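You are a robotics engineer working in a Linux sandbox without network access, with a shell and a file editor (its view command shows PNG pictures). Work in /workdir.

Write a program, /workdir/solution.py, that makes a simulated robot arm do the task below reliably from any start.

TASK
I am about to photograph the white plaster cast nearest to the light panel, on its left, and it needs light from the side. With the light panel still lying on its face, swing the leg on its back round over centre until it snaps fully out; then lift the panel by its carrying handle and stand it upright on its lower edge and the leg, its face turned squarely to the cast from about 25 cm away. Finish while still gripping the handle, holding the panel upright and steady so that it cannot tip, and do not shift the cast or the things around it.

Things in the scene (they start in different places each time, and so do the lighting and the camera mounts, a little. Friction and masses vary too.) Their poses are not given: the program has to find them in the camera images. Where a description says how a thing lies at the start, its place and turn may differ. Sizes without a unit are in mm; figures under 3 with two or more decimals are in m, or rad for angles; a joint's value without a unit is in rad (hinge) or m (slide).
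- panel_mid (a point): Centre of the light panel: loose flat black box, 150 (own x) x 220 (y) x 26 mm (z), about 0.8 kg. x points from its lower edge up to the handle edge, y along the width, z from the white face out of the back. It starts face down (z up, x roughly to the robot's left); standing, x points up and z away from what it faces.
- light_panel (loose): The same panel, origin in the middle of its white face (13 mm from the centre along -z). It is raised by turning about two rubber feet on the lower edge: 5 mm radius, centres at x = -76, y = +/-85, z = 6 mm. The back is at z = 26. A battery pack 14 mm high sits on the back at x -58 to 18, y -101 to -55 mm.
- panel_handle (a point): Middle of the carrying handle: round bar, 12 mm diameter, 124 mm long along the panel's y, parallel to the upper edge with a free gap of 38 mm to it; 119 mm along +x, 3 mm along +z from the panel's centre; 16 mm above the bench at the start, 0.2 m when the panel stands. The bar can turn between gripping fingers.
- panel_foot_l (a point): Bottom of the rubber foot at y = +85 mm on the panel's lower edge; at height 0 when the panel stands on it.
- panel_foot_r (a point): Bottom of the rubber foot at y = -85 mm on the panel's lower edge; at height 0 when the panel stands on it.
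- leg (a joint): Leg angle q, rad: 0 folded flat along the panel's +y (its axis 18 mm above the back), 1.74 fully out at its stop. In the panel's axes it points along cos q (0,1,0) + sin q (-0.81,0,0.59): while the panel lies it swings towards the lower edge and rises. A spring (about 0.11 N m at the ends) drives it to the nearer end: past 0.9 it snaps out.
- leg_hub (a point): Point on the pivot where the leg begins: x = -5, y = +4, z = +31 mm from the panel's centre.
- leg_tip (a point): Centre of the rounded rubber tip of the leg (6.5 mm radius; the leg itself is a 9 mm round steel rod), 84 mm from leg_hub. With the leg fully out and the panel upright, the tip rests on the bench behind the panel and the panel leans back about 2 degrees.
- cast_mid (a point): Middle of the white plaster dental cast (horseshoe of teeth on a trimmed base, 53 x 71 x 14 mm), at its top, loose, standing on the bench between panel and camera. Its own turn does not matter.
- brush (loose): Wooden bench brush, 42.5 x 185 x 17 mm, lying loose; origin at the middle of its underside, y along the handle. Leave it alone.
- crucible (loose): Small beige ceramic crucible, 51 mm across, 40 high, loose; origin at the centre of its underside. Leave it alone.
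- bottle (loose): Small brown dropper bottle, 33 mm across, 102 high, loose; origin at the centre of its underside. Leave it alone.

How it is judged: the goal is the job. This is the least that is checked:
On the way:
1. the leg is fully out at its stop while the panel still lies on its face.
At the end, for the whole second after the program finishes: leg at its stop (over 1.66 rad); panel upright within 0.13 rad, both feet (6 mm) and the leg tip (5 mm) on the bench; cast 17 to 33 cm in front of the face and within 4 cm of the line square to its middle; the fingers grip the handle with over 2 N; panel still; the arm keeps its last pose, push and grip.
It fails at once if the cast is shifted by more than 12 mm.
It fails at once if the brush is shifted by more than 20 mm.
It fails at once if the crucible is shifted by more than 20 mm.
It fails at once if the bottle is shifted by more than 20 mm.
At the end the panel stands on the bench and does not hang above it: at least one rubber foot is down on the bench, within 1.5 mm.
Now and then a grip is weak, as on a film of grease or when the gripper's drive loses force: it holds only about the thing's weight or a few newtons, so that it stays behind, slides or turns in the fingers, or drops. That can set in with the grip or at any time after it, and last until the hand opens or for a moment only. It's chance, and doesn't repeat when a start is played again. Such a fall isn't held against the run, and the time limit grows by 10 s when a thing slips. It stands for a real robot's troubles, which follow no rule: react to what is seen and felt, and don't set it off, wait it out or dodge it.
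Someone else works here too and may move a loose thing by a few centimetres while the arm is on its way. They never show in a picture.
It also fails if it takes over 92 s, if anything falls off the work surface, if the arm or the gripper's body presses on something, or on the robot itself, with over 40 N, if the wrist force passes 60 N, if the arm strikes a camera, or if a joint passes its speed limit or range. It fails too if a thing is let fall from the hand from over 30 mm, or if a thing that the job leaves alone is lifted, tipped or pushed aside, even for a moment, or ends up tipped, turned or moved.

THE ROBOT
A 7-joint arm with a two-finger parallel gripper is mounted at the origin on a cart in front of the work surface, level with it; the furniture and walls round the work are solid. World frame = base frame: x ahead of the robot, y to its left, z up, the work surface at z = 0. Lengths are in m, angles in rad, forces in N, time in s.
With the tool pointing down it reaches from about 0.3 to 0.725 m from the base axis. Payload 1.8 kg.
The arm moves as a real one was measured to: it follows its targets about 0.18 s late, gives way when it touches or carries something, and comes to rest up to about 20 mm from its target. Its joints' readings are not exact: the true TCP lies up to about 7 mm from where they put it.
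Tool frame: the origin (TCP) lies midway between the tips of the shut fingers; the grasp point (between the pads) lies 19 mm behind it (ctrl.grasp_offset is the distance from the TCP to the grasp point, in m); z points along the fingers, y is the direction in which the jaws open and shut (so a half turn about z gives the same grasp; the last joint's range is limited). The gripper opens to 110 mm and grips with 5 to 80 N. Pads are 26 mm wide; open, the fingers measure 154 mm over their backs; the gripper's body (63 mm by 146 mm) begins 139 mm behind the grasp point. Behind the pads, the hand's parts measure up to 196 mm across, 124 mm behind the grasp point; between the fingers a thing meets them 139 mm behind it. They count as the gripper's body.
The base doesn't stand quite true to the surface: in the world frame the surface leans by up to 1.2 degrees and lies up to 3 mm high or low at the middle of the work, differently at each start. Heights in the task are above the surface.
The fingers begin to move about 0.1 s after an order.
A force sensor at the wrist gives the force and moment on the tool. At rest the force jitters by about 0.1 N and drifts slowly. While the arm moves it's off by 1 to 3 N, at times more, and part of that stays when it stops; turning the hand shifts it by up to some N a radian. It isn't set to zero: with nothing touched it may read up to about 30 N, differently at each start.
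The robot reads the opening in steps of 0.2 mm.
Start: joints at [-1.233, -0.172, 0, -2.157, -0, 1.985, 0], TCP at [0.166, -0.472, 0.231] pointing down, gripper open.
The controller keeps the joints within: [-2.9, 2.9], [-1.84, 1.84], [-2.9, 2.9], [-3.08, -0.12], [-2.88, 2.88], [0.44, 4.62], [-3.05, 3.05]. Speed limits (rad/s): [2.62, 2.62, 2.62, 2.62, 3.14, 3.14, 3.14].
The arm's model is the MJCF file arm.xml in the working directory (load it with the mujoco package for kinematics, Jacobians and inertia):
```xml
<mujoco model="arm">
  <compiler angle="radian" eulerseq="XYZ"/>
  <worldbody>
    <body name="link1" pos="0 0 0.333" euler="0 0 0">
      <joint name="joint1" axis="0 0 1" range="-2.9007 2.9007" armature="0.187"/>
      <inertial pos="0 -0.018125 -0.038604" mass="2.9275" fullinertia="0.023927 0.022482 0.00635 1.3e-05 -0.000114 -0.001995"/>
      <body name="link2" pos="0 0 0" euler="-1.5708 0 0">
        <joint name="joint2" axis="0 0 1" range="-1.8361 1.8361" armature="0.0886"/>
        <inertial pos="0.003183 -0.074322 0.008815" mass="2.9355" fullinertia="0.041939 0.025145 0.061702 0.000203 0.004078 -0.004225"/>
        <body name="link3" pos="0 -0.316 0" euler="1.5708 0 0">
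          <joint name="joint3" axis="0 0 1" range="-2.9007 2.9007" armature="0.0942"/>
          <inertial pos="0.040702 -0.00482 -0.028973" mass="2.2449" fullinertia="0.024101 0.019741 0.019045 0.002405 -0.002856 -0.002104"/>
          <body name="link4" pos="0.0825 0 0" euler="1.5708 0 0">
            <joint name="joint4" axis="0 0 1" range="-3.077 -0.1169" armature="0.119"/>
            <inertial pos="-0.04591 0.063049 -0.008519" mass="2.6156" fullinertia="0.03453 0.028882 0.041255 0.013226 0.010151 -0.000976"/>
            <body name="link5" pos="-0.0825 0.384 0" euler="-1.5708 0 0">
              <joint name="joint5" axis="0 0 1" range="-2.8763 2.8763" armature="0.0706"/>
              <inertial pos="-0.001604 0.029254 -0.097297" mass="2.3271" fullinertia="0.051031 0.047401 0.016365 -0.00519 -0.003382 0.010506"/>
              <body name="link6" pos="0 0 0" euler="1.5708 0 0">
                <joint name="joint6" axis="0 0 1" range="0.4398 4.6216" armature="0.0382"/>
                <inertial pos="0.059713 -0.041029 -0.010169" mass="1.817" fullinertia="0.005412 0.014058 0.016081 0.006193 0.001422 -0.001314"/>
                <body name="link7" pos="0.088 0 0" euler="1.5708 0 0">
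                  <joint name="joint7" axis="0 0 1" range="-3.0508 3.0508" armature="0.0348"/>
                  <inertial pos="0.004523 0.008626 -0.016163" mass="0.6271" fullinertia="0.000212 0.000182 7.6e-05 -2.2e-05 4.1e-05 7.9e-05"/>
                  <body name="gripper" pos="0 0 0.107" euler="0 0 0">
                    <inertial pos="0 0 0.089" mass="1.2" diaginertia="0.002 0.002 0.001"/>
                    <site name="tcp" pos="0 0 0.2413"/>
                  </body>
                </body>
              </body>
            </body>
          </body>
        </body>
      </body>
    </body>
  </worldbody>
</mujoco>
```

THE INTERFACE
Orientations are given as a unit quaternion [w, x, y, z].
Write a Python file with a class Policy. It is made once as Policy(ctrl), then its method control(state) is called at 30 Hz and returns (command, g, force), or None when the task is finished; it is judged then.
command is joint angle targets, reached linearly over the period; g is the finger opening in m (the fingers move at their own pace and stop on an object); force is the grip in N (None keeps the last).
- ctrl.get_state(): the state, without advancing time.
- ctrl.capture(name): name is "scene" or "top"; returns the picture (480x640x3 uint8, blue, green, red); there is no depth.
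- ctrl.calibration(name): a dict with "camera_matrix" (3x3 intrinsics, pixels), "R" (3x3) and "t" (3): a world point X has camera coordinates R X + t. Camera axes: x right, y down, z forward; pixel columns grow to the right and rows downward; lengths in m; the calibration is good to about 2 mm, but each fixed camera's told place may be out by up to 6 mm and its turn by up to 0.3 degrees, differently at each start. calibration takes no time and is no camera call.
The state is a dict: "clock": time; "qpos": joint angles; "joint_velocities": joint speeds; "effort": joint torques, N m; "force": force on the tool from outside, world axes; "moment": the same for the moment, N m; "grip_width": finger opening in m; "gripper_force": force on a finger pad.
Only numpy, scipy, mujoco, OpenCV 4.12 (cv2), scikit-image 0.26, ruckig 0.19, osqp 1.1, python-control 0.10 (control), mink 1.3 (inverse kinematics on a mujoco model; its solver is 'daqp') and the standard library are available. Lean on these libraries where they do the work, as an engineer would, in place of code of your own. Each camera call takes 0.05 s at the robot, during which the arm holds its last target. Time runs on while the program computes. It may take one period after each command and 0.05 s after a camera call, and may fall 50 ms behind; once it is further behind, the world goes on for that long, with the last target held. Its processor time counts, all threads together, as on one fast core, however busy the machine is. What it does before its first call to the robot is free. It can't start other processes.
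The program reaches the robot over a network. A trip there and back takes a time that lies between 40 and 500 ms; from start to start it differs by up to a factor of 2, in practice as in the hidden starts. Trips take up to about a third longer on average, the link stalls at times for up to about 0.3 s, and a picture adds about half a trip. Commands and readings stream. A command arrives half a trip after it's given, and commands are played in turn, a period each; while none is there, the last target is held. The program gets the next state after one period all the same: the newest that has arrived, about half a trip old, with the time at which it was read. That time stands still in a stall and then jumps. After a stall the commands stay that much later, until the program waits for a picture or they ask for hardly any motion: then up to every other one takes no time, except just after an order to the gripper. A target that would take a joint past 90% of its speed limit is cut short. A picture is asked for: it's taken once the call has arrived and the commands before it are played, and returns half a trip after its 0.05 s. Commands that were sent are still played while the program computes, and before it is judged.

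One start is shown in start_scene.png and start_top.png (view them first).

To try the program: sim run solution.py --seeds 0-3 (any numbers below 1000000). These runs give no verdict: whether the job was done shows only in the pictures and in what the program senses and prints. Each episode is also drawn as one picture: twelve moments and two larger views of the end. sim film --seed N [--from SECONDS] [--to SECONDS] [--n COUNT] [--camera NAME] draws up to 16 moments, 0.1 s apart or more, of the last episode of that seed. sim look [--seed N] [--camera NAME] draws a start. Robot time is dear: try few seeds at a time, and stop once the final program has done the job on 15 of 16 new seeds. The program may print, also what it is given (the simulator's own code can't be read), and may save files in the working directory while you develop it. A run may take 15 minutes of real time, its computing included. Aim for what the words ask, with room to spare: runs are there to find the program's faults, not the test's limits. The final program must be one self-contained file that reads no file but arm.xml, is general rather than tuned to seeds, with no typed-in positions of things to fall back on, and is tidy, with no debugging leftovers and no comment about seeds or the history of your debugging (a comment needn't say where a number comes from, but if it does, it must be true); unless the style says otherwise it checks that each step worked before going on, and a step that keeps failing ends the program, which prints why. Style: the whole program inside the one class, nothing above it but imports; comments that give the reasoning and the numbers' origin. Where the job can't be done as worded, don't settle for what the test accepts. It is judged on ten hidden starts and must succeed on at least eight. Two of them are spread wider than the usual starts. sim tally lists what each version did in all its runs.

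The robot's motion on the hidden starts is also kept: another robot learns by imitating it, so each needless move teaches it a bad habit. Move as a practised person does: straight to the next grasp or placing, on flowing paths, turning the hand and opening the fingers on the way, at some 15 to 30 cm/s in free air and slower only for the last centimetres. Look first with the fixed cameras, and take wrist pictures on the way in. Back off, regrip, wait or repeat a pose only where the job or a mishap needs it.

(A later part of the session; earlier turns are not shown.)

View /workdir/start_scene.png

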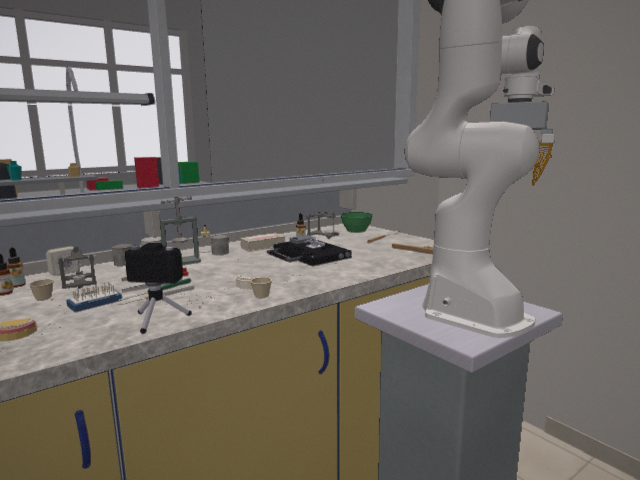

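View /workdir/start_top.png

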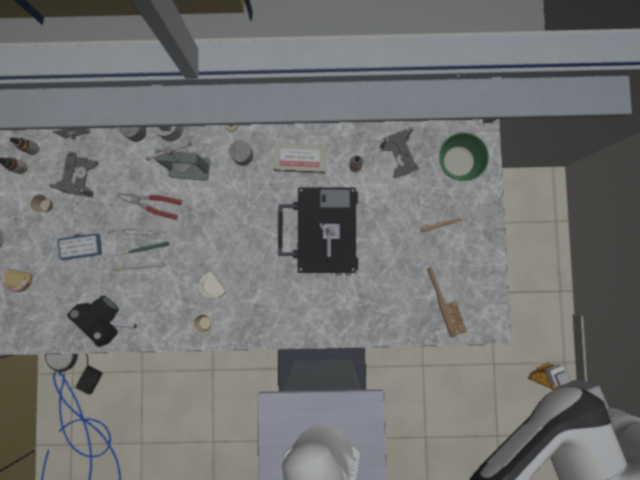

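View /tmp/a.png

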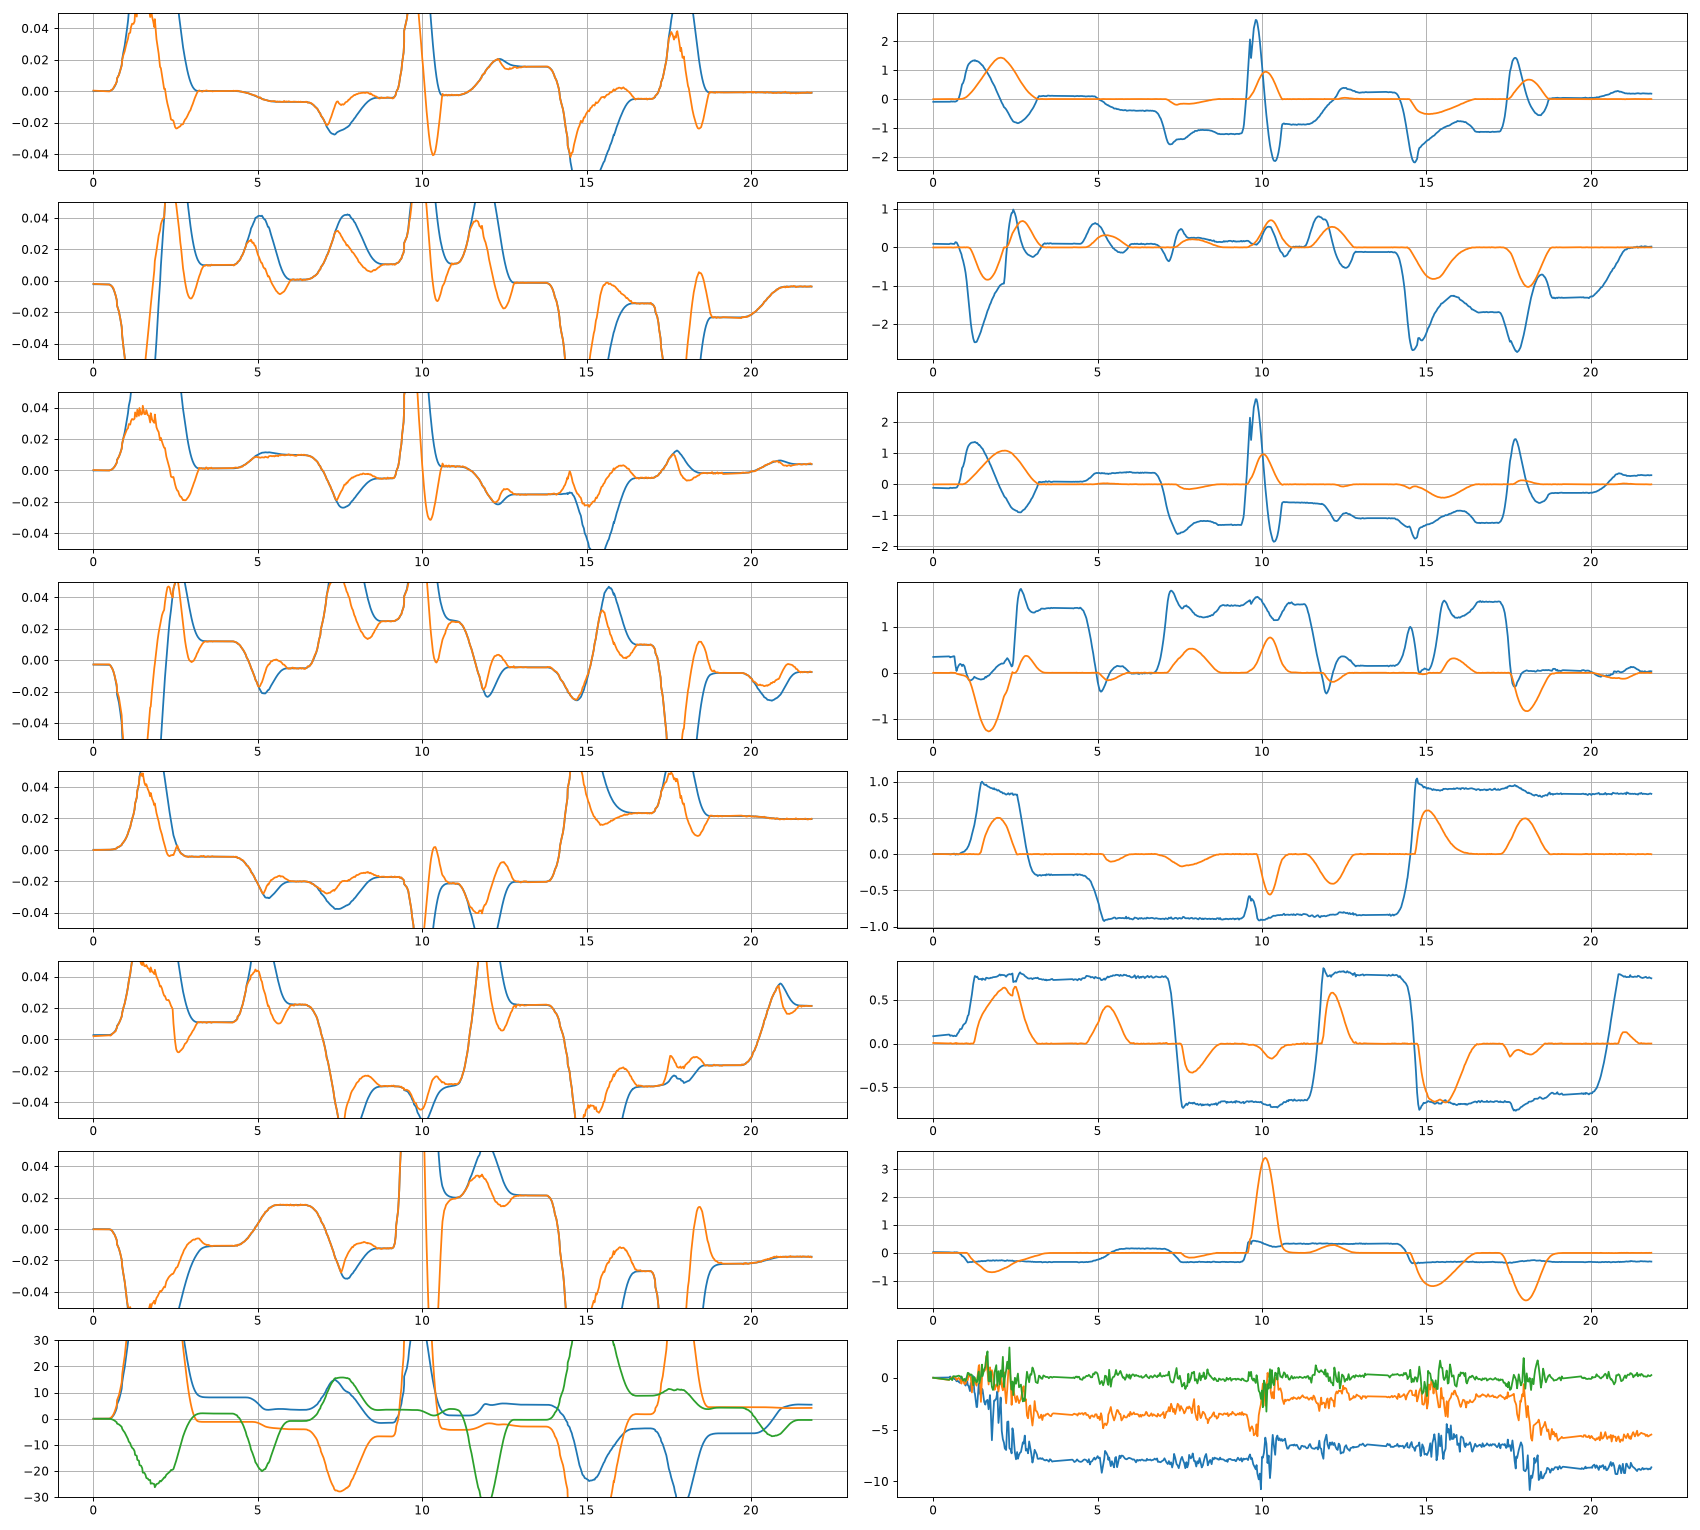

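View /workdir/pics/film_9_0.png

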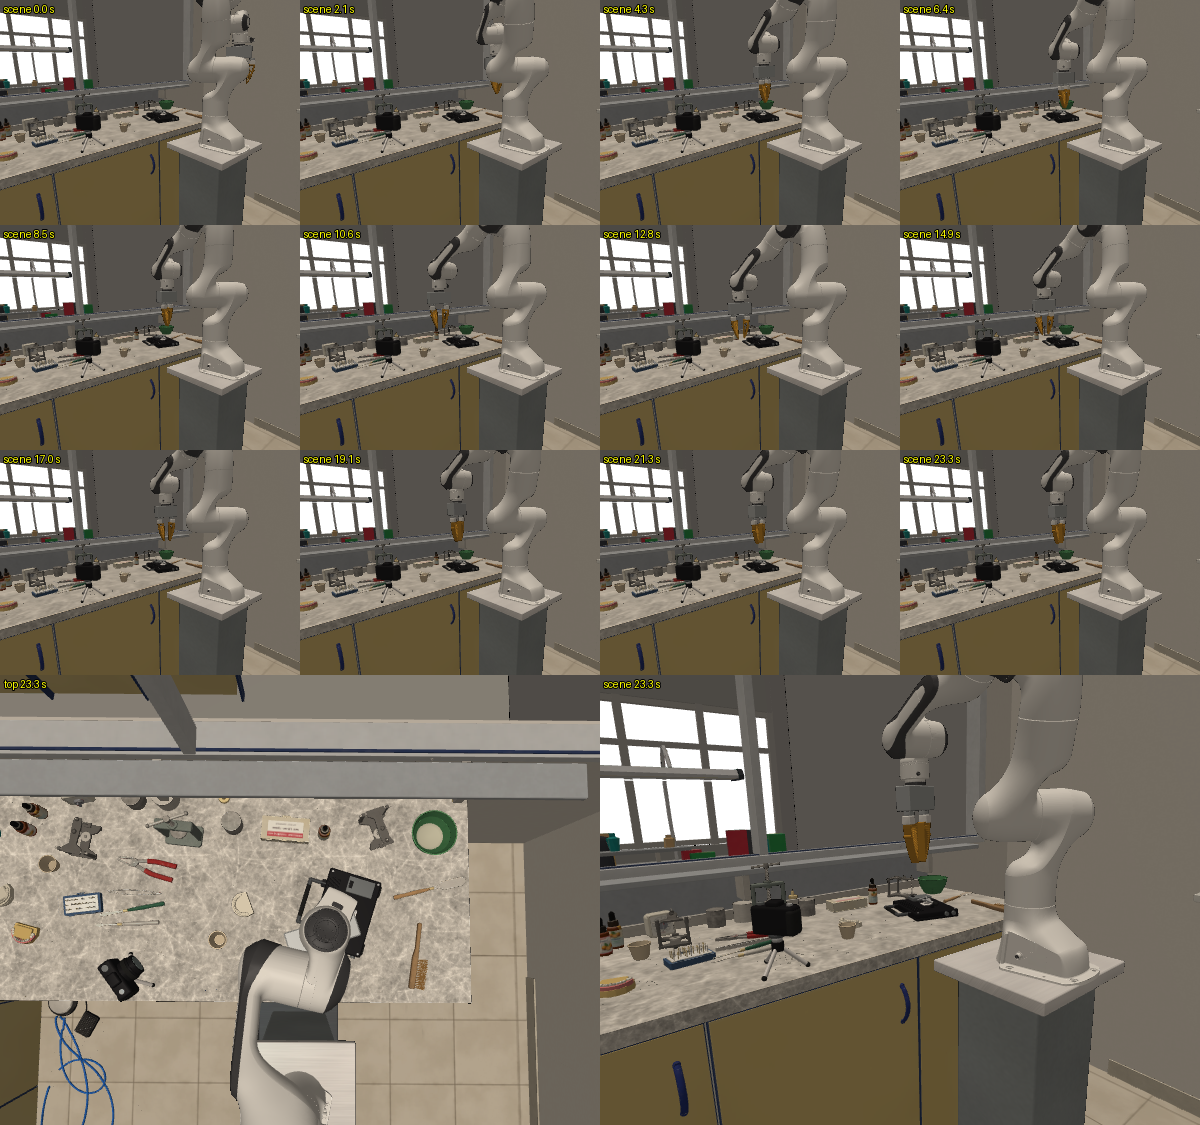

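```bash
cd /workdir/dev; cat > fit_id.py <<'E'
from util import *
import mujoco
from scipy.optimize import least_squares
np.set_printoptions(precision=3,suppress=True,linewidth=160)
d=pickle.load(open('data/id.pkl','rb')); L=d['log']
m=mujoco.MjModel.from_xml_path('../arm.xml'); D=mujoco.MjData(m)
g=lambda k:np.array([l[0][k] for l in L])
t,q,v,e=g('clock'),g('qpos'),g('joint_velocities'),g('effort'); c=np.array([l[1] for l in L])
print(np.diff(t)[:130])
Js=[];G=[];Z=[];Ms=[]
for a,b in zip(q,v):
    D.qpos[:]=a;D.qvel[:]=b;mujoco.mj_forward(m,D);J=np.zeros((6,7));mujoco.mj_jacSite(m,D,J[:3],J[3:],0);Js.append(J);G.append(D.qfrc_bias.copy());Z.append(D.site_xmat[0].reshape(3,3)[:,2].copy())
    M=np.zeros((7,7))
    for j in range(7): mujoco.mj_mulM(m,D,M[j],np.eye(7)[j])
    Ms.append(M)
Js,G,Z,Ms=map(np.array,(Js,G,Z,Ms)); tau=e-G
best=[]
for off in (0,.1,.138,.2413):
  J=Js.copy(); J[:,:3]+=np.cross(Js[:,3:].transpose(0,2,1),-off*Z[:,None]).transpose(0,2,1)
  for dl in np.arange(2,8,.5):
    i=np.arange(len(t)); cc=np.array([np.interp(i-dl,i,c[:,j]) for j in range(7)]).T
    cols=[]
    for x in (cc-q,-v):
        for j in range(7): cols.append(x*np.eye(7)[j])
        for s in (slice(0,3),slice(3,6)): cols.append(np.einsum('nij,nik,nk->nj',J[:,s],J[:,s],x))
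    for j in range(7): cols.append(q*0+np.eye(7)[j])
    A=np.stack(cols,-1).reshape(-1,len(cols)); y=tau.ravel(); w=np.ones_like(y)
    for k in range(10):
        p=np.linalg.lstsq(A*w[:,None],y*w,rcond=None)[0]; r=A@p-y; w=1/np.sqrt(np.abs(r)+.02)
    best.append((np.abs(r).mean(),off,dl,p))
best.sort(key=lambda b:b[0])
for b in best[:4]: print(b)
acc=np.gradient(v,axis=0)*30; fr=tau-np.einsum('nij,nj->ni',Ms,acc)
for j in range(7):
    print(j,np.percentile(fr[v[:,j]>.02,j],[20,50,80]),np.percentile(fr[v[:,j]<-.02,j],[20,50,80]))
E
python3 fit_id.py
```

```text
[0.483 0.033 0.025 0.033 0.033 0.033 0.033 0.033 0.008 0.058 0.042 0.042 0.017 0.033 0.042 0.033 0.033 0.033 0.025 0.042 0.025 0.033 0.042 0.033 0.017 0.05
 0.017 0.05  0.017 0.05  0.033 0.017 0.05  0.033 0.025 0.042 0.033 0.042 0.017 0.042 0.033 0.033 0.017 0.05  0.033 0.033 0.042 0.025 0.033 0.033 0.033 0.025
 0.042 0.033 0.033 0.033 0.042 0.025 0.025 0.025 0.05  0.033 0.033 0.025 0.033 0.033 0.025 0.058 0.025 0.033 0.033 0.033 0.033 0.033 0.033 0.033 0.033 0.033
 0.033 0.033 0.033 0.025 0.042 0.033 0.033 0.033 0.033 0.042 0.033 0.017 0.042 0.033 0.033 0.033 0.033 0.033 0.583 0.033 0.025 0.042 0.042 0.008 0.05  0.033
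 0.025 0.042 0.033 0.033 0.033 0.025 0.042 0.033 0.033 0.025 0.042 0.033 0.033 0.025 0.042 0.033 0.033 0.033 0.033 0.025 0.042 0.033 0.025 0.042 0.042 0.017]
(np.float64(0.0750058000474153), 0.2413, np.float64(7.5), array([ 33.568,  28.886,  50.644,  26.553,  35.051,  24.966,  10.005, 381.459,  14.493,   4.747,   6.627,   7.054,   6.569,   3.689,   2.446,   1.586,  40.048,
         1.989,  -0.316,   0.231,  -0.316,  -0.026,  -0.007,  -0.014,   0.017]))
(np.float64(0.09144511016629732), 0.2413, np.float64(7.0), array([ 31.668,  27.767,  51.549,  26.53 ,  35.869,  25.764,  10.462, 355.183,  12.418,   4.621,   6.342,   7.559,   6.716,   4.461,   2.985,   1.758,  43.382,
         1.934,  -0.32 ,   0.196,  -0.312,   0.016,  -0.014,   0.003,   0.008]))
(np.float64(0.11496424895068288), 0.2413, np.float64(6.5), array([ 28.354,  26.808,  52.734,  26.278,  37.043,  26.882,  10.984, 317.659,   9.486,   4.26 ,   5.936,   8.039,   6.675,   5.314,   3.597,   1.941,  44.137,
         1.681,  -0.331,   0.142,  -0.303,   0.072,  -0.022,   0.025,  -0.004]))
(np.float64(0.13361594290259723), 0.138, np.float64(7.5), array([ 46.678,  42.311,  57.328,  27.04 ,  36.205,  26.065,  12.203, 272.808,   6.423,   6.147,   7.873,   7.77 ,   6.781,   4.064,   3.078,   1.855,  27.82 ,
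         0.896,  -0.289,   0.136,  -0.314,   0.125,  -0.026,   0.002,  -0.016]))
0 [0.075 0.193 0.371] [-1.281 -1.231 -1.178]
1 [0.144 0.2   0.245] [-1.776 -1.691 -1.598]
2 [0.036 0.181 0.324] [-1.378 -1.224 -1.083]
3 [1.388 1.438 1.506] [-0.022  0.041  0.192]
4 [0.872 0.889 0.907] [-0.891 -0.868 -0.84 ]
5 [0.762 0.776 0.802] [-0.678 -0.669 -0.661]
6 [0.314 0.325 0.334] [-0.333 -0.32  -0.289]
```

```bash
cd /workdir/dev; python3 - <<'E'
s=open('fit_id.py').read()
s=s.replace("(0,.1,.138,.2413)","(.2,.2413,.28)").replace("np.arange(2,8,.5)","np.arange(7,10,.25)").replace("print(np.diff(t)[:130])","")
s+='''
Kq=np.diag([40,30,50,25,35,25,10.]);Kx=np.diag([400]*3+[15]*3);Dq=np.diag([4,6,5,5,3,2,1.]);Dx=np.diag([37]*3+[2]*3)
J=Js.copy(); J[:,:3]+=np.cross(Js[:,3:].transpose(0,2,1),-.2413*Z[:,None]).transpose(0,2,1)
K=Kq+J.transpose(0,2,1)@Kx@J
still=[i for i in range(12,len(t)-1) if np.abs(c[i]-c[i-12]).max()<1e-6 and np.abs(c[i+1]-c[i]).max()>1e-7]
for i in [1]+still: print(i,tau[i]-K[i]@(c[i]-q[i]),K[i]@(c[i]-q[i]), )
print(np.linalg.inv((Js[300]@np.linalg.inv(K[300])@Js[300].T)[:3,:3]))
'''
exec(s)
E
```

```text
(np.float64(0.07047073160551026), 0.2413, np.float64(8.0), array([ 34.528,  29.597,  50.234,  26.426,  34.631,  24.552,   9.781, 395.04 ,  15.625,   4.642,   6.596,   6.716,   6.156,   3.025,   1.994,   1.455,  35.235,
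         1.907,  -0.318,   0.249,  -0.319,  -0.049,  -0.003,  -0.023,   0.022]))
(np.float64(0.07072134911666231), 0.2413, np.float64(7.75), array([ 34.059,  29.423,  50.407,  26.583,  34.846,  24.747,   9.898, 388.306,  15.075,   4.739,   6.672,   6.855,   6.409,   3.358,   2.212,   1.513,  37.578,
         1.95 ,  -0.318,   0.24 ,  -0.317,  -0.038,  -0.005,  -0.019,   0.019]))
(np.float64(0.07423299380286529), 0.2413, np.float64(8.25), array([ 34.934,  29.889,  50.02 ,  26.493,  34.407,  24.335,   9.624, 398.602,  16.123,   4.596,   6.487,   6.414,   5.981,   2.655,   1.765,   1.396,  32.33 ,
         1.825,  -0.321,   0.255,  -0.321,  -0.057,  -0.001,  -0.026,   0.023]))
(np.float64(0.0750058000474153), 0.2413, np.float64(7.5), array([ 33.568,  28.886,  50.644,  26.553,  35.051,  24.966,  10.005, 381.459,  14.493,   4.747,   6.627,   7.054,   6.569,   3.689,   2.446,   1.586,  40.048,
         1.989,  -0.316,   0.231,  -0.316,  -0.026,  -0.007,  -0.014,   0.017]))
0 [0.075 0.193 0.371] [-1.281 -1.231 -1.178]
1 [0.144 0.2   0.245] [-1.776 -1.691 -1.598]
2 [0.036 0.181 0.324] [-1.378 -1.224 -1.083]
3 [1.388 1.438 1.506] [-0.022  0.041  0.192]
4 [0.872 0.889 0.907] [-0.891 -0.868 -0.84 ]
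5 [0.762 0.776 0.802] [-0.678 -0.669 -0.661]
6 [0.314 0.325 0.334] [-0.333 -0.32  -0.289]
1 [-0.11   0.213 -0.15   0.445 -0.001  0.026  0.024] [ 0.02  -0.127  0.021 -0.089  0.001  0.078 -0.004]
95 [-0.262  0.249 -0.309 -0.059 -0.008 -0.017  0.018] [ 0.378 -0.154  0.386  1.463 -0.281  0.757 -0.352]
161 [-0.281  0.238 -0.294 -0.068 -0.005 -0.022  0.022] [-0.114 -0.152  0.673  0.048 -0.884  0.789  0.135]
242 [-0.283  0.253 -0.273 -0.019 -0.008 -0.016  0.022] [-0.921 -0.088 -1.016  1.487 -0.89  -0.649 -0.346]
299 [-0.359  0.246 -0.312 -0.086 -0.006 -0.032  0.02 ] [-0.518 -0.226 -0.268  1.578 -0.823 -0.621  0.318]
365 [-0.394  0.212 -0.324 -0.061 -0.008 -0.035  0.029] [ 0.638 -0.331 -0.769  0.213 -0.834  0.824  0.307]
461 [-0.322  0.274 -0.315 -0.019 -0.001 -0.025  0.024] [-0.822 -1.961 -0.927  1.564  0.898 -0.642 -0.35 ]
527 [-0.264  0.251 -0.32  -0.068 -0.015 -0.022  0.036] [ 0.302 -1.556  0.052  0.116  0.841 -0.549 -0.356]
[[ 377.152  -38.773 -203.326]
 [ -38.773  320.99    57.106]
 [-203.326   57.106  653.079]]
```

```bash
cd /workdir/dev; python3 -c "
from util import *
o=[]
for i in (0,1,3,4,6,7):
    d=pickle.load(open(f'data/s{i}.pkl','rb'))
    a=ortho(d['top'],d['top_cal'],0.01,r=.002).astype('f4')+1
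    l=np.log(a); l-=np.median(l[50:280].reshape(-1,3),axis=0)
    g=l.mean(2); w=cv2.GaussianBlur(l[...,2]-l[...,0],(0,0),1)
    gb=cv2.GaussianBlur(g,(0,0),.8); t=np.hypot(cv2.Sobel(gb,-1,1,0),cv2.Sobel(gb,-1,0,1))/8
    o.append(np.hstack([128+g*350,128+w*800,t*6000]))
cv2.imwrite('/tmp/a.png',np.clip(np.vstack(o),0,255))
"
```

View /tmp/a.png

```text
[ WARN:0@0.287] global loadsave.cpp:1063 imwrite_ Unsupported depth image for selected encoder is fallbacked to CV_8U.
```

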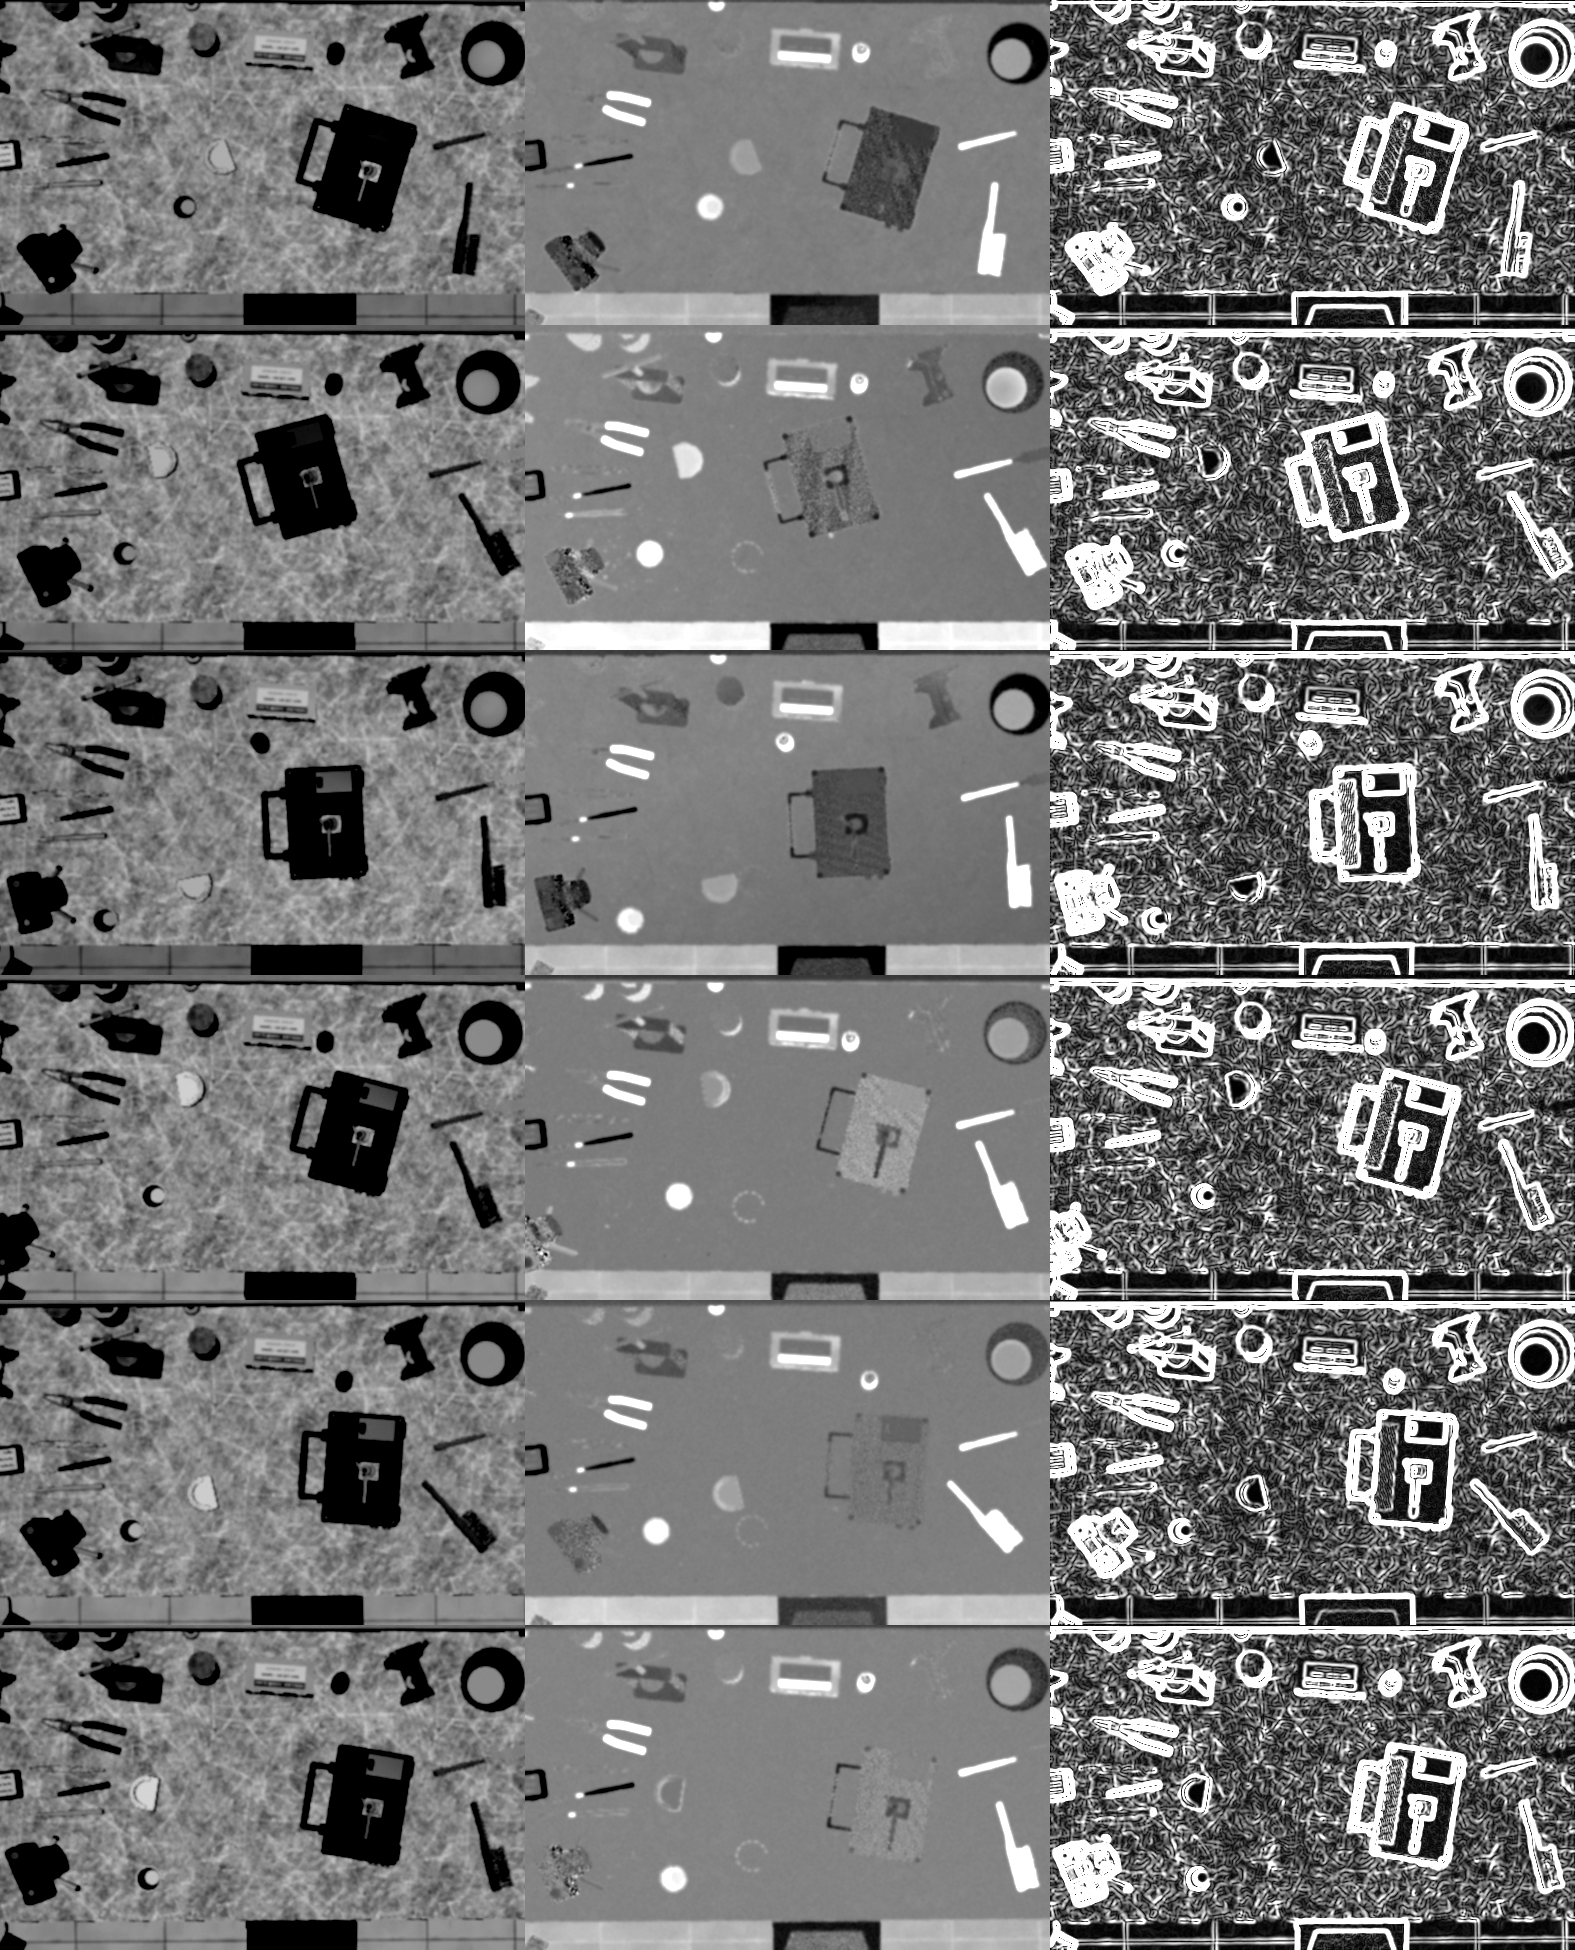

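```bash
cd /workdir; cat > solution.py <<'E'
import cv2
import mujoco
import numpy as np
from scipy.ndimage import map_coordinates
from scipy.optimize import least_squares
from scipy.spatial.transform import Rotation


class Policy:
    DT = 1 / 30

    HALF_X, HALF_Y, THICK = 0.075, 0.110, 0.026
    HANDLE = np.array([0.119, 0.0, 0.016])
    FEET = np.array([-0.076, 0.0, 0.006])
    FOOT_RADIUS = 0.005
    HUB = np.array([-0.005, 0.004, 0.044])
    WEIGHT = 0.8 * 9.81
    STANDING = np.radians(91.7)
    DISTANCE = 0.25

    JOINT_STIFFNESS = np.diag([40.0, 30, 50, 25, 35, 25, 10])
    JOINT_DAMPING = np.diag([4.0, 6, 5, 5, 3, 2, 1])
    FLANGE_STIFFNESS = np.diag([400.0] * 3 + [15.0] * 3)
    FLANGE_DAMPING = np.diag([37.0] * 3 + [2.0] * 3)
    FRICTION = np.array([0.71, 0.95, 0.70, 0.70, 0.88, 0.72, 0.32])
    TORQUE_BIAS = np.array([-0.2, -1.0, -0.2, 0.79, 0.0, 0.07, -0.02])

    MAP_CORNER = np.array([0.15, -0.55])
    MAP_SHAPE = (350, 600)
    CELL = 0.002

    ARM_BALLS = [("link4", (0, 0, 0), 0.11), ("link4", (-0.08, 0.1, 0), 0.08),
                 ("link5", (0, 0, -0.22), 0.075), ("link5", (0, 0.05, -0.15), 0.07),
                 ("link5", (0, 0.08, -0.08), 0.05), ("link5", (0, 0.075, 0), 0.07),
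                 ("link6", (0, 0, 0), 0.07), ("link7", (0, 0, -0.04), 0.065),
                 ("link7", (0, 0, 0.04), 0.06), ("link7", (0.035, 0.035, 0.085), 0.05),
                 ("gripper", (0, 0.045, 0.05), 0.055), ("gripper", (0, -0.045, 0.05), 0.055),
                 ("gripper", (0, 0, 0.13), 0.055), ("gripper", (0, 0, 0.205), 0.04)]

    OPENING = 0.044
    GRIP = 30.0
    HAND_LEAN = 0.0

    class Stop(Exception):
        pass

    def __init__(self, ctrl):
        cv2.setNumThreads(1)
        self.ctrl = ctrl
        self.model = mujoco.MjModel.from_xml_path("arm.xml")
        self.data = mujoco.MjData(self.model)
        self.flange = self.model.body("gripper").id
        self.outline, self.outward = self.panel_outline()
        self.templates = [(yaw, self.panel_template(yaw)) for yaw in np.radians(np.arange(10, 171, 4))]
        self.cameras = {name: ctrl.calibration(name) for name in ("top", "scene")}
        self.opening, self.grip = 0.11, self.GRIP
        self.bench = 0.0
        self.cast = None
        self.steps = self.job()

    def control(self, state):
        self.state = state
        try:
            return next(self.steps), self.opening, self.grip
        except StopIteration:
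            return None
        except self.Stop as why:
            print(f"Stopped: {why}")
            return None

    # job
    def job(self):
        self.q = np.array(self.state["qpos"])
        self.qd, self.slip = np.zeros(7), np.zeros(7)
        tcp, axes = self.kinematics(self.q)
        self.aim = self.way(tcp, np.arctan2(axes[1, 0], axes[0, 0]) + np.pi / 2)
        self.lag = 0.4
        panel = self.look()
        beside = np.array([0.026, 0.074, self.THICK])
        self.opening = 0.0
        hover = self.place(panel, beside + [0, 0, 0.055])
        via = hover + 0.25 * (tcp - hover)
        via[2] = 0.16
        yield from self.glide([(self.way(via, panel[2]), 0.3), (self.way(hover, panel[2]), 0.25)])
        panel = self.look()
        yield from self.hold(0.1)
        zero = self.state["force"][2]
        felt = lambda: self.state["force"][2] - zero > 3
        yield from self.glide([(self.way(self.place(panel, beside + [0, 0, 0.015]), panel[2]), 0.12),
                               (self.way(self.place(panel, beside - [0, 0, 0.016]), panel[2]), 0.035)], felt)
        yield from self.hold(self.lag, felt)
        self.bench = self.tcp()[2] - self.THICK
        print("bench", self.bench, felt())
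        path = [(self.way(self.place(panel, beside + [0, 0, 0.005]), panel[2]), 0.08)]
        for q in np.linspace(0, 1.3, 12):
            path.append((self.way(self.place(panel, self.leg_point(q, 0.06) + [0.011, 0.01, -0.013]), panel[2]), 0.07))
        yield from self.glide(path)
        self.opening = self.OPENING
        yield from self.glide([(self.way(self.place(panel, [0.03, 0.02, 0.08]), panel[2]), 0.2),
                               (self.way(self.place(panel, [0.119, 0, 0.055]), panel[2]), 0.2)])
        panel = self.look()
        self.ctrl.capture("scene")
        yield from self.glide([(self.way(self.place(panel, [0.119, 0, 0.035]), panel[2]), 0.1),
                               (self.way(self.place(panel, [0.119, 0, 0.0]), panel[2]), 0.05)])
        self.opening = 0.0
        yield from self.hold(1.0)
        self.ctrl.capture("scene")
        path = []
        for tilt in np.linspace(0, np.radians(80), 20):
            lean = self.HAND_LEAN * tilt / np.radians(80)
            p = self.place(panel, self.HANDLE, tilt) - 0.015 * self.panel_axes(panel[2], lean)[:, 2]
            path.append((self.way(p, panel[2], lean, 3.0), 0.15))
        path.append((self.way(p + [0, 0, 0.02], panel[2], lean, self.WEIGHT), 0.08))
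        yield from self.glide(path)
        yield from self.hold(0.7)
        self.ctrl.capture("scene")
        feet = self.place(panel, self.FEET)[:2]
        to = self.cast - feet
        yaw = np.arctan2(to[1], to[0])
        goal = np.r_[self.cast - (self.DISTANCE + 0.006 - 0.076) * to / np.linalg.norm(to), yaw]
        p = self.place(goal, self.HANDLE, self.STANDING) - 0.015 * self.panel_axes(yaw, lean)[:, 2]
        print("goal", goal, p)
        yield from self.glide([(self.way(p + [0, 0, 0.02], yaw, lean, self.WEIGHT), 0.15)])
        yield from self.hold(0.7)
        self.ctrl.capture("scene")
        yield from self.glide([(self.way(p - [0, 0, 0.022], yaw, lean, self.WEIGHT), 0.035)])
        yield from self.hold(0.7)
        self.ctrl.capture("scene")
        self.ctrl.capture("top")

    # geometry
    @staticmethod
    def panel_axes(yaw, tilt):
        c, s, ct, st = np.cos(yaw), np.sin(yaw), np.cos(tilt), np.sin(tilt)
        return np.array([[c * ct, -s, -c * st], [s * ct, c, -s * st], [st, 0, ct]])

    def place(self, panel, points, tilt=0.0):
        feet = np.r_[panel[:2], self.bench] + self.panel_axes(panel[2], 0) @ self.FEET
        if tilt > 0:
            feet[2] = self.bench + self.FOOT_RADIUS
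        return feet + (np.asarray(points) - self.FEET) @ self.panel_axes(panel[2], tilt).T

    def leg_point(self, angle, radius):
        return self.HUB + radius * np.array([-0.81 * np.sin(angle), np.cos(angle), 0.59 * np.sin(angle)])

    # arm
    def kinematics(self, q):
        self.data.qpos[:] = q
        mujoco.mj_fwdPosition(self.model, self.data)
        return self.data.site_xpos[0].copy(), self.data.site_xmat[0].reshape(3, 3).copy()

    def tcp(self):
        return self.kinematics(self.state["qpos"])[0]

    @staticmethod
    def way(position, yaw, lean=0.0, load=0.0):
        return np.r_[position, yaw, lean, load]

    def command(self, aim):
        want = self.panel_axes(aim[3], aim[4]) @ np.array([[0, -1, 0], [-1, 0, 0], [0, 0, -1]])
        q, jac, flange = self.q.copy(), np.zeros((6, 7)), np.zeros((6, 7))
        used = [0, 1, 3, 4, 5, 6]
        for _ in range(3):
            position, axes = self.kinematics(q)
            mujoco.mj_jacSite(self.model, self.data, jac[:3], jac[3:], 0)
            error = np.r_[aim[:3] - position, Rotation.from_matrix(want @ axes.T).as_rotvec()]
            j = jac[:, used]
            q[used] += np.linalg.solve(j.T @ j + 1e-4 * np.eye(6), j.T @ error)
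            q = np.clip(q, self.model.jnt_range[:, 0] + 0.1, self.model.jnt_range[:, 1] - 0.1)
        qd = (q - self.q) / self.DT
        mujoco.mj_jacBody(self.model, self.data, flange[:3], flange[3:], self.flange)
        inertial = np.zeros(7)
        mujoco.mj_mulM(self.model, self.data, inertial, (qd - self.qd) / self.DT)
        self.slip += 0.5 * (np.tanh(qd / 0.005) - self.slip)
        torque = (inertial + (self.JOINT_DAMPING + flange.T @ self.FLANGE_DAMPING @ flange) @ qd
                  + self.FRICTION * self.slip + self.TORQUE_BIAS + jac[2] * aim[5])
        self.q, self.qd, self.aim = q, qd, aim
        return q + np.linalg.solve(self.JOINT_STIFFNESS + flange.T @ self.FLANGE_STIFFNESS @ flange, torque)

    def glide(self, path, until=None):
        ways = np.array([self.aim] + [way for way, _ in path])
        steps = np.diff(ways, axis=0)
        spans = np.maximum(np.linalg.norm(steps[:, :3], axis=1) / [speed for _, speed in path],
                           np.abs(steps[:, 3:5]).max(axis=1) / 0.9)
        knots = np.r_[0, np.cumsum(spans + 1e-6)]
        window = np.hanning(17)[1:-1]
        times = np.arange(2 - len(window), knots[-1] / self.DT + len(window)) * self.DT
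        aims = [np.convolve(np.interp(times, knots, column), window / window.sum(), "valid") for column in ways.T]
        for aim in np.transpose(aims):
            if until and until():
                self.qd = np.zeros(7)
                return True
            yield self.command(aim)
        return False

    def hold(self, seconds, until=None):
        for _ in range(round(seconds / self.DT)):
            if until and until():
                return True
            yield self.command(self.aim)
        return False

    # vision
    def project(self, name, points):
        camera = self.cameras[name]
        seen = (points @ np.transpose(camera["R"]) + camera["t"]) @ np.transpose(camera["camera_matrix"])
        return seen[..., :2] / seen[..., 2:], seen[..., 2]

    def sample(self, name, image, points):
        pixels = self.project(name, points)[0]
        return map_coordinates(image, [pixels[..., 1], pixels[..., 0]], order=1, mode="nearest")

    def arm_mask(self, name):
        mask = np.zeros((480, 640), np.float32)
        self.kinematics(self.q)
        for body, centre, radius in self.ARM_BALLS:
            link = self.data.body(body)
            pixel, depth = self.project(name, link.xpos + link.xmat.reshape(3, 3) @ centre)
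            size = radius * self.cameras[name]["camera_matrix"][0][0] / depth
            cv2.circle(mask, (round(pixel[0]), round(pixel[1])), round(size), 1.0, -1)
        return mask

    def bench_map(self, image, height):
        camera = self.cameras["top"]
        plane = np.array([[0, self.CELL, self.MAP_CORNER[0]], [self.CELL, 0, self.MAP_CORNER[1]], [0, 0, height]])
        warp = camera["camera_matrix"] @ (camera["R"] @ plane + np.outer(camera["t"], [0, 0, 1]))
        return cv2.warpPerspective(image, warp, self.MAP_SHAPE[::-1], flags=cv2.INTER_LINEAR | cv2.WARP_INVERSE_MAP,
                                   borderMode=cv2.BORDER_REPLICATE)

    def look(self):
        image = self.ctrl.capture("top").astype(np.float32) + 1
        arm = self.arm_mask("top")
        hidden = self.bench_map(arm, 0.01) > 0
        image /= np.median(self.bench_map(image, 0.01)[::4, ::4][~hidden[::4, ::4]], axis=0)
        self.grey, self.arm = image @ np.full(3, 1 / 3, np.float32), arm
        panel = self.find_panel()
        colour = np.log(self.bench_map(image, 0.01))
        light = colour @ np.full(3, 1 / 3, np.float32)
        warm = cv2.GaussianBlur(colour[..., 2] - colour[..., 0], (0, 0), 1)
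        self.find_cast(light, warm, hidden, panel)
        print("look", panel, self.cast)
        return panel

    def panel_outline(self):
        points, normals = [], []
        x, y, bar = self.HALF_X, self.HALF_Y, self.HANDLE[0]
        for side in (-1, 1):
            for start, end, normal, height in [
                    ((-0.068, side * y), (0.068, side * y), (0, side), self.THICK),
                    ((-x, side * 0.003), (-x, side * 0.063), (-1, 0), self.THICK),
                    ((x, side * 0.003), (x, side * 0.045), (1, 0), self.THICK),
                    ((x, side * 0.08), (x, side * 0.104), (1, 0), self.THICK),
                    ((bar + side * 0.006, -0.045), (bar + side * 0.006, 0.045), (side, 0), self.HANDLE[2])]:
                for point in np.linspace(start, end, round(np.linalg.norm(np.subtract(end, start)) / 0.006) + 1):
                    points.append([*point, height])
                    normals.append([*normal, 0])
        return np.array(points), np.array(normals)

    def panel_template(self, yaw):
        template = np.zeros((75, 75), np.float32)
        for sign in (-1, 1):
            spots = (self.outline + sign * 0.005 * self.outward) @ self.panel_axes(yaw, 0).T
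            cells = np.rint(spots[:, :2] / (2 * self.CELL)).astype(int) + 37
            np.add.at(template, tuple(cells.T), sign / len(spots))
        return template

    def find_panel(self):
        tone = (np.clip((self.grey - 0.62) / 0.2, -1, 1) * (1 - self.arm)) / 2
        coarse = cv2.resize(self.bench_map(tone, self.THICK), None, fx=0.5, fy=0.5, interpolation=cv2.INTER_AREA)
        matches = [(cv2.minMaxLoc(cv2.matchTemplate(coarse, template, cv2.TM_CCORR))[1::2], yaw)
                   for yaw, template in self.templates]
        (_, corner), yaw = max(matches)
        panel = np.r_[self.MAP_CORNER + (2 * (np.array(corner[::-1]) + 37) + 0.5) * self.CELL, yaw]

        def contrast(pose, reach):
            outer, inner = (self.sample("top", self.grey, self.place(pose, self.outline + d * self.outward))
                            for d in (reach, -reach))
            return outer - inner

        seen = self.sample("top", self.arm, self.place(panel, self.outline)) == 0
        if seen.sum() < 20:
            return None
        for reach in (0.005, 0.003):
            panel = least_squares(lambda pose: 1 - contrast(pose, reach)[seen], panel, x_scale=[1, 1, 10], max_nfev=15).x
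        share = np.mean(contrast(panel, 0.004)[seen] > 0.2)
        print("panel", seen.sum(), len(seen), share, max(matches)[0][0])
        return panel if share > 0.8 else None

    def find_cast(self, light, warm, hidden, panel):
        clutter = ((light < -0.3) | (np.abs(warm) > 0.2)) & ~hidden
        plaster = np.clip(light, -0.2, 0.2) + 1.5 * np.clip(warm, 0, 0.08)
        plaster[clutter] = -0.2
        plaster[hidden] = 0
        radius = np.hypot(*np.mgrid[-25:26, -25:26]) * self.CELL
        disc, ring = radius < 0.028, (radius > 0.04) & (radius < 0.05)
        score = cv2.filter2D(plaster, -1, disc / disc.sum()) - cv2.filter2D(np.abs(plaster), -1, ring / ring.sum())
        x, y = (corner + index * self.CELL for corner, index in zip(self.MAP_CORNER, np.indices(self.MAP_SHAPE, sparse=True)))
        if self.cast is None:
            allowed = (y > panel[1] + 0.08) & (np.hypot(x - panel[0], y - panel[1]) < 0.6)
        else:
            allowed = np.hypot(x - self.cast[0], y - self.cast[1]) < 0.1
        score[~allowed] = -1
        cell = np.unravel_index(np.argmax(score), score.shape)
        spot = self.MAP_CORNER + np.array(cell) * self.CELL
        near = np.hypot(x - spot[0], y - spot[1]) < 0.04
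        print("cast", score[cell], score[~near].max(), hidden[near].mean())
        if score[cell] > 0.06 and hidden[near].mean() < 0.2:
            self.cast = spot
E
cat > dev/wrap.txt <<'E'

import pickle, hashlib, time
class Rec:
    def __init__(s,c): s.c=c; s.pics=[]; s.grasp_offset=c.grasp_offset
    def calibration(s,n): return s.c.calibration(n)
    def get_state(s): return s.c.get_state()
    def capture(s,n):
        im=s.c.capture(n); s.pics.append((n,im,s.c.get_state(),s.p.q.copy(),s.p.bench)); return im
Base=Policy
class Policy(Base):
    #OVR
    def __init__(s,c):
        s.rec=Rec(c); s.rec.p=s; s.log=[]; np.set_printoptions(precision=4,suppress=True); Base.__init__(s,s.rec)
    def control(s,st):
        r=None
        try:
            r=Base.control(s,st)
            if r is not None: s.log.append((st,r[0],s.aim.copy(),s.q.copy(),r[1]))
        finally:
            if r is None or (st['clock']>88 and len(s.log)%30==0):
                k=hashlib.md5(np.array(s.cameras['top']['t']).tobytes()).hexdigest()[:6]; print('log',k)
                pickle.dump(dict(log=s.log,pics=s.rec.pics,cal=s.cameras),open(f'/workdir/dev/data/r_{k}.pkl','wb'))
        return r
E
cat > dev/go.sh <<'E'
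#!/bin/bash
cd /workdir; (cat solution.py; sed "s/#OVR/$2/" dev/wrap.txt) > dev/run.py; sim run dev/run.py --seeds $1
E
chmod +x dev/go.sh
cat > dev/tv.py <<'E'
import sys,time; sys.path[:0]=['.','dev']
from util import *; from solution import Policy
np.set_printoptions(precision=4,suppress=True)
class C:
    def __init__(s,cal): s.cal=cal
    def calibration(s,n): return s.cal[n]
    def capture(s,n): return s.im
    def get_state(s): return {'clock':0}
q0=np.array([-1.233,-0.172,0,-2.157,0,1.985,0])
if __name__=='__main__':
  for i in range(8):
    d=pickle.load(open(f'dev/data/s{i}.pkl','rb')); c=C({n:d[n+'_cal'] for n in('top','scene')}); c.im=d['top']
    p=Policy(c); p.q=q0; t=time.process_time(); p.look(); print(time.process_time()-t)
  d=pickle.load(open('dev/data/id.pkl','rb')); c=C(d['cal']); p=Policy(c); o=[]
  for x in d['pics']:
    c.im=x['top']; p.q=x['st']['qpos']; p.look(); im=c.im.copy(); im[...,2][p.arm>0]+=50; o.append(im)
  cv2.imwrite('/tmp/a.png',np.vstack([np.hstack(o[:2]),np.hstack(o[2:])]))
E
python3 dev/tv.py
```

View /tmp/a.png

```text
panel 128 128 1.0 0.9193297624588013
cast 0.094659634 0.06018327 0.0
look [ 0.5142 -0.1277  1.2741] [0.54  0.166]
0.12616104999999989
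panel 128 128 1.0 0.9003278017044067
cast 0.17261642 0.044589005 0.0
look [ 0.5464 -0.0103  1.837 ] [0.586 0.278]
0.10870379800000007
panel 128 128 1.0 0.8752874732017517
cast 0.16927204 0.060174167 0.0
look [ 0.5091 -0.112   1.3241] [0.616 0.272]
0.1217235849999998
panel 128 128 1.0 0.8597080707550049
cast 0.104716636 0.063566715 0.0
look [ 0.5048 -0.0497  1.6197] [0.372 0.216]
0.154680143
panel 128 128 1.0 0.8770025372505188
cast 0.15699902 0.053828284 0.0
look [ 0.5336 -0.1144  1.3132] [0.624 0.222]
0.08978248300000002
panel 128 128 1.0 0.8960421085357666
cast 0.16860826 0.03976409 0.0
look [ 0.5189 -0.0275  1.4345] [0.41  0.138]
0.11111839899999998
panel 128 128 1.0 0.8728688955307007
cast 0.17233089 0.05591569 0.0
look [ 0.5117 -0.1242  1.4979] [0.464 0.198]
0.11982572899999999
panel 128 128 1.0 0.9176293611526489
cast 0.12591243 0.05331915 0.0
look [ 0.4902 -0.1327  1.4083] [0.514 0.316]
0.121637416
panel 128 128 1.0 0.9193297624588013
cast 0.094659634 0.06018327 0.0
look [ 0.5142 -0.1277  1.2741] [0.54  0.166]
panel 73 128 1.0 0.5448817610740662
cast 0.096382655 0.059498586 0.0
look [ 0.5134 -0.1278  1.2763] [0.54  0.166]
panel 62 128 1.0 0.4490366280078888
cast 0.055903334 0.030194577 0.23304070231444532
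look [ 0.5144 -0.1265  1.2772] [0.54  0.166]
panel 52 128 1.0 0.39822283387184143
cast 0.093816124 0.05888322 0.0
look [ 0.5135 -0.1274  1.2774] [0.54  0.166]
```

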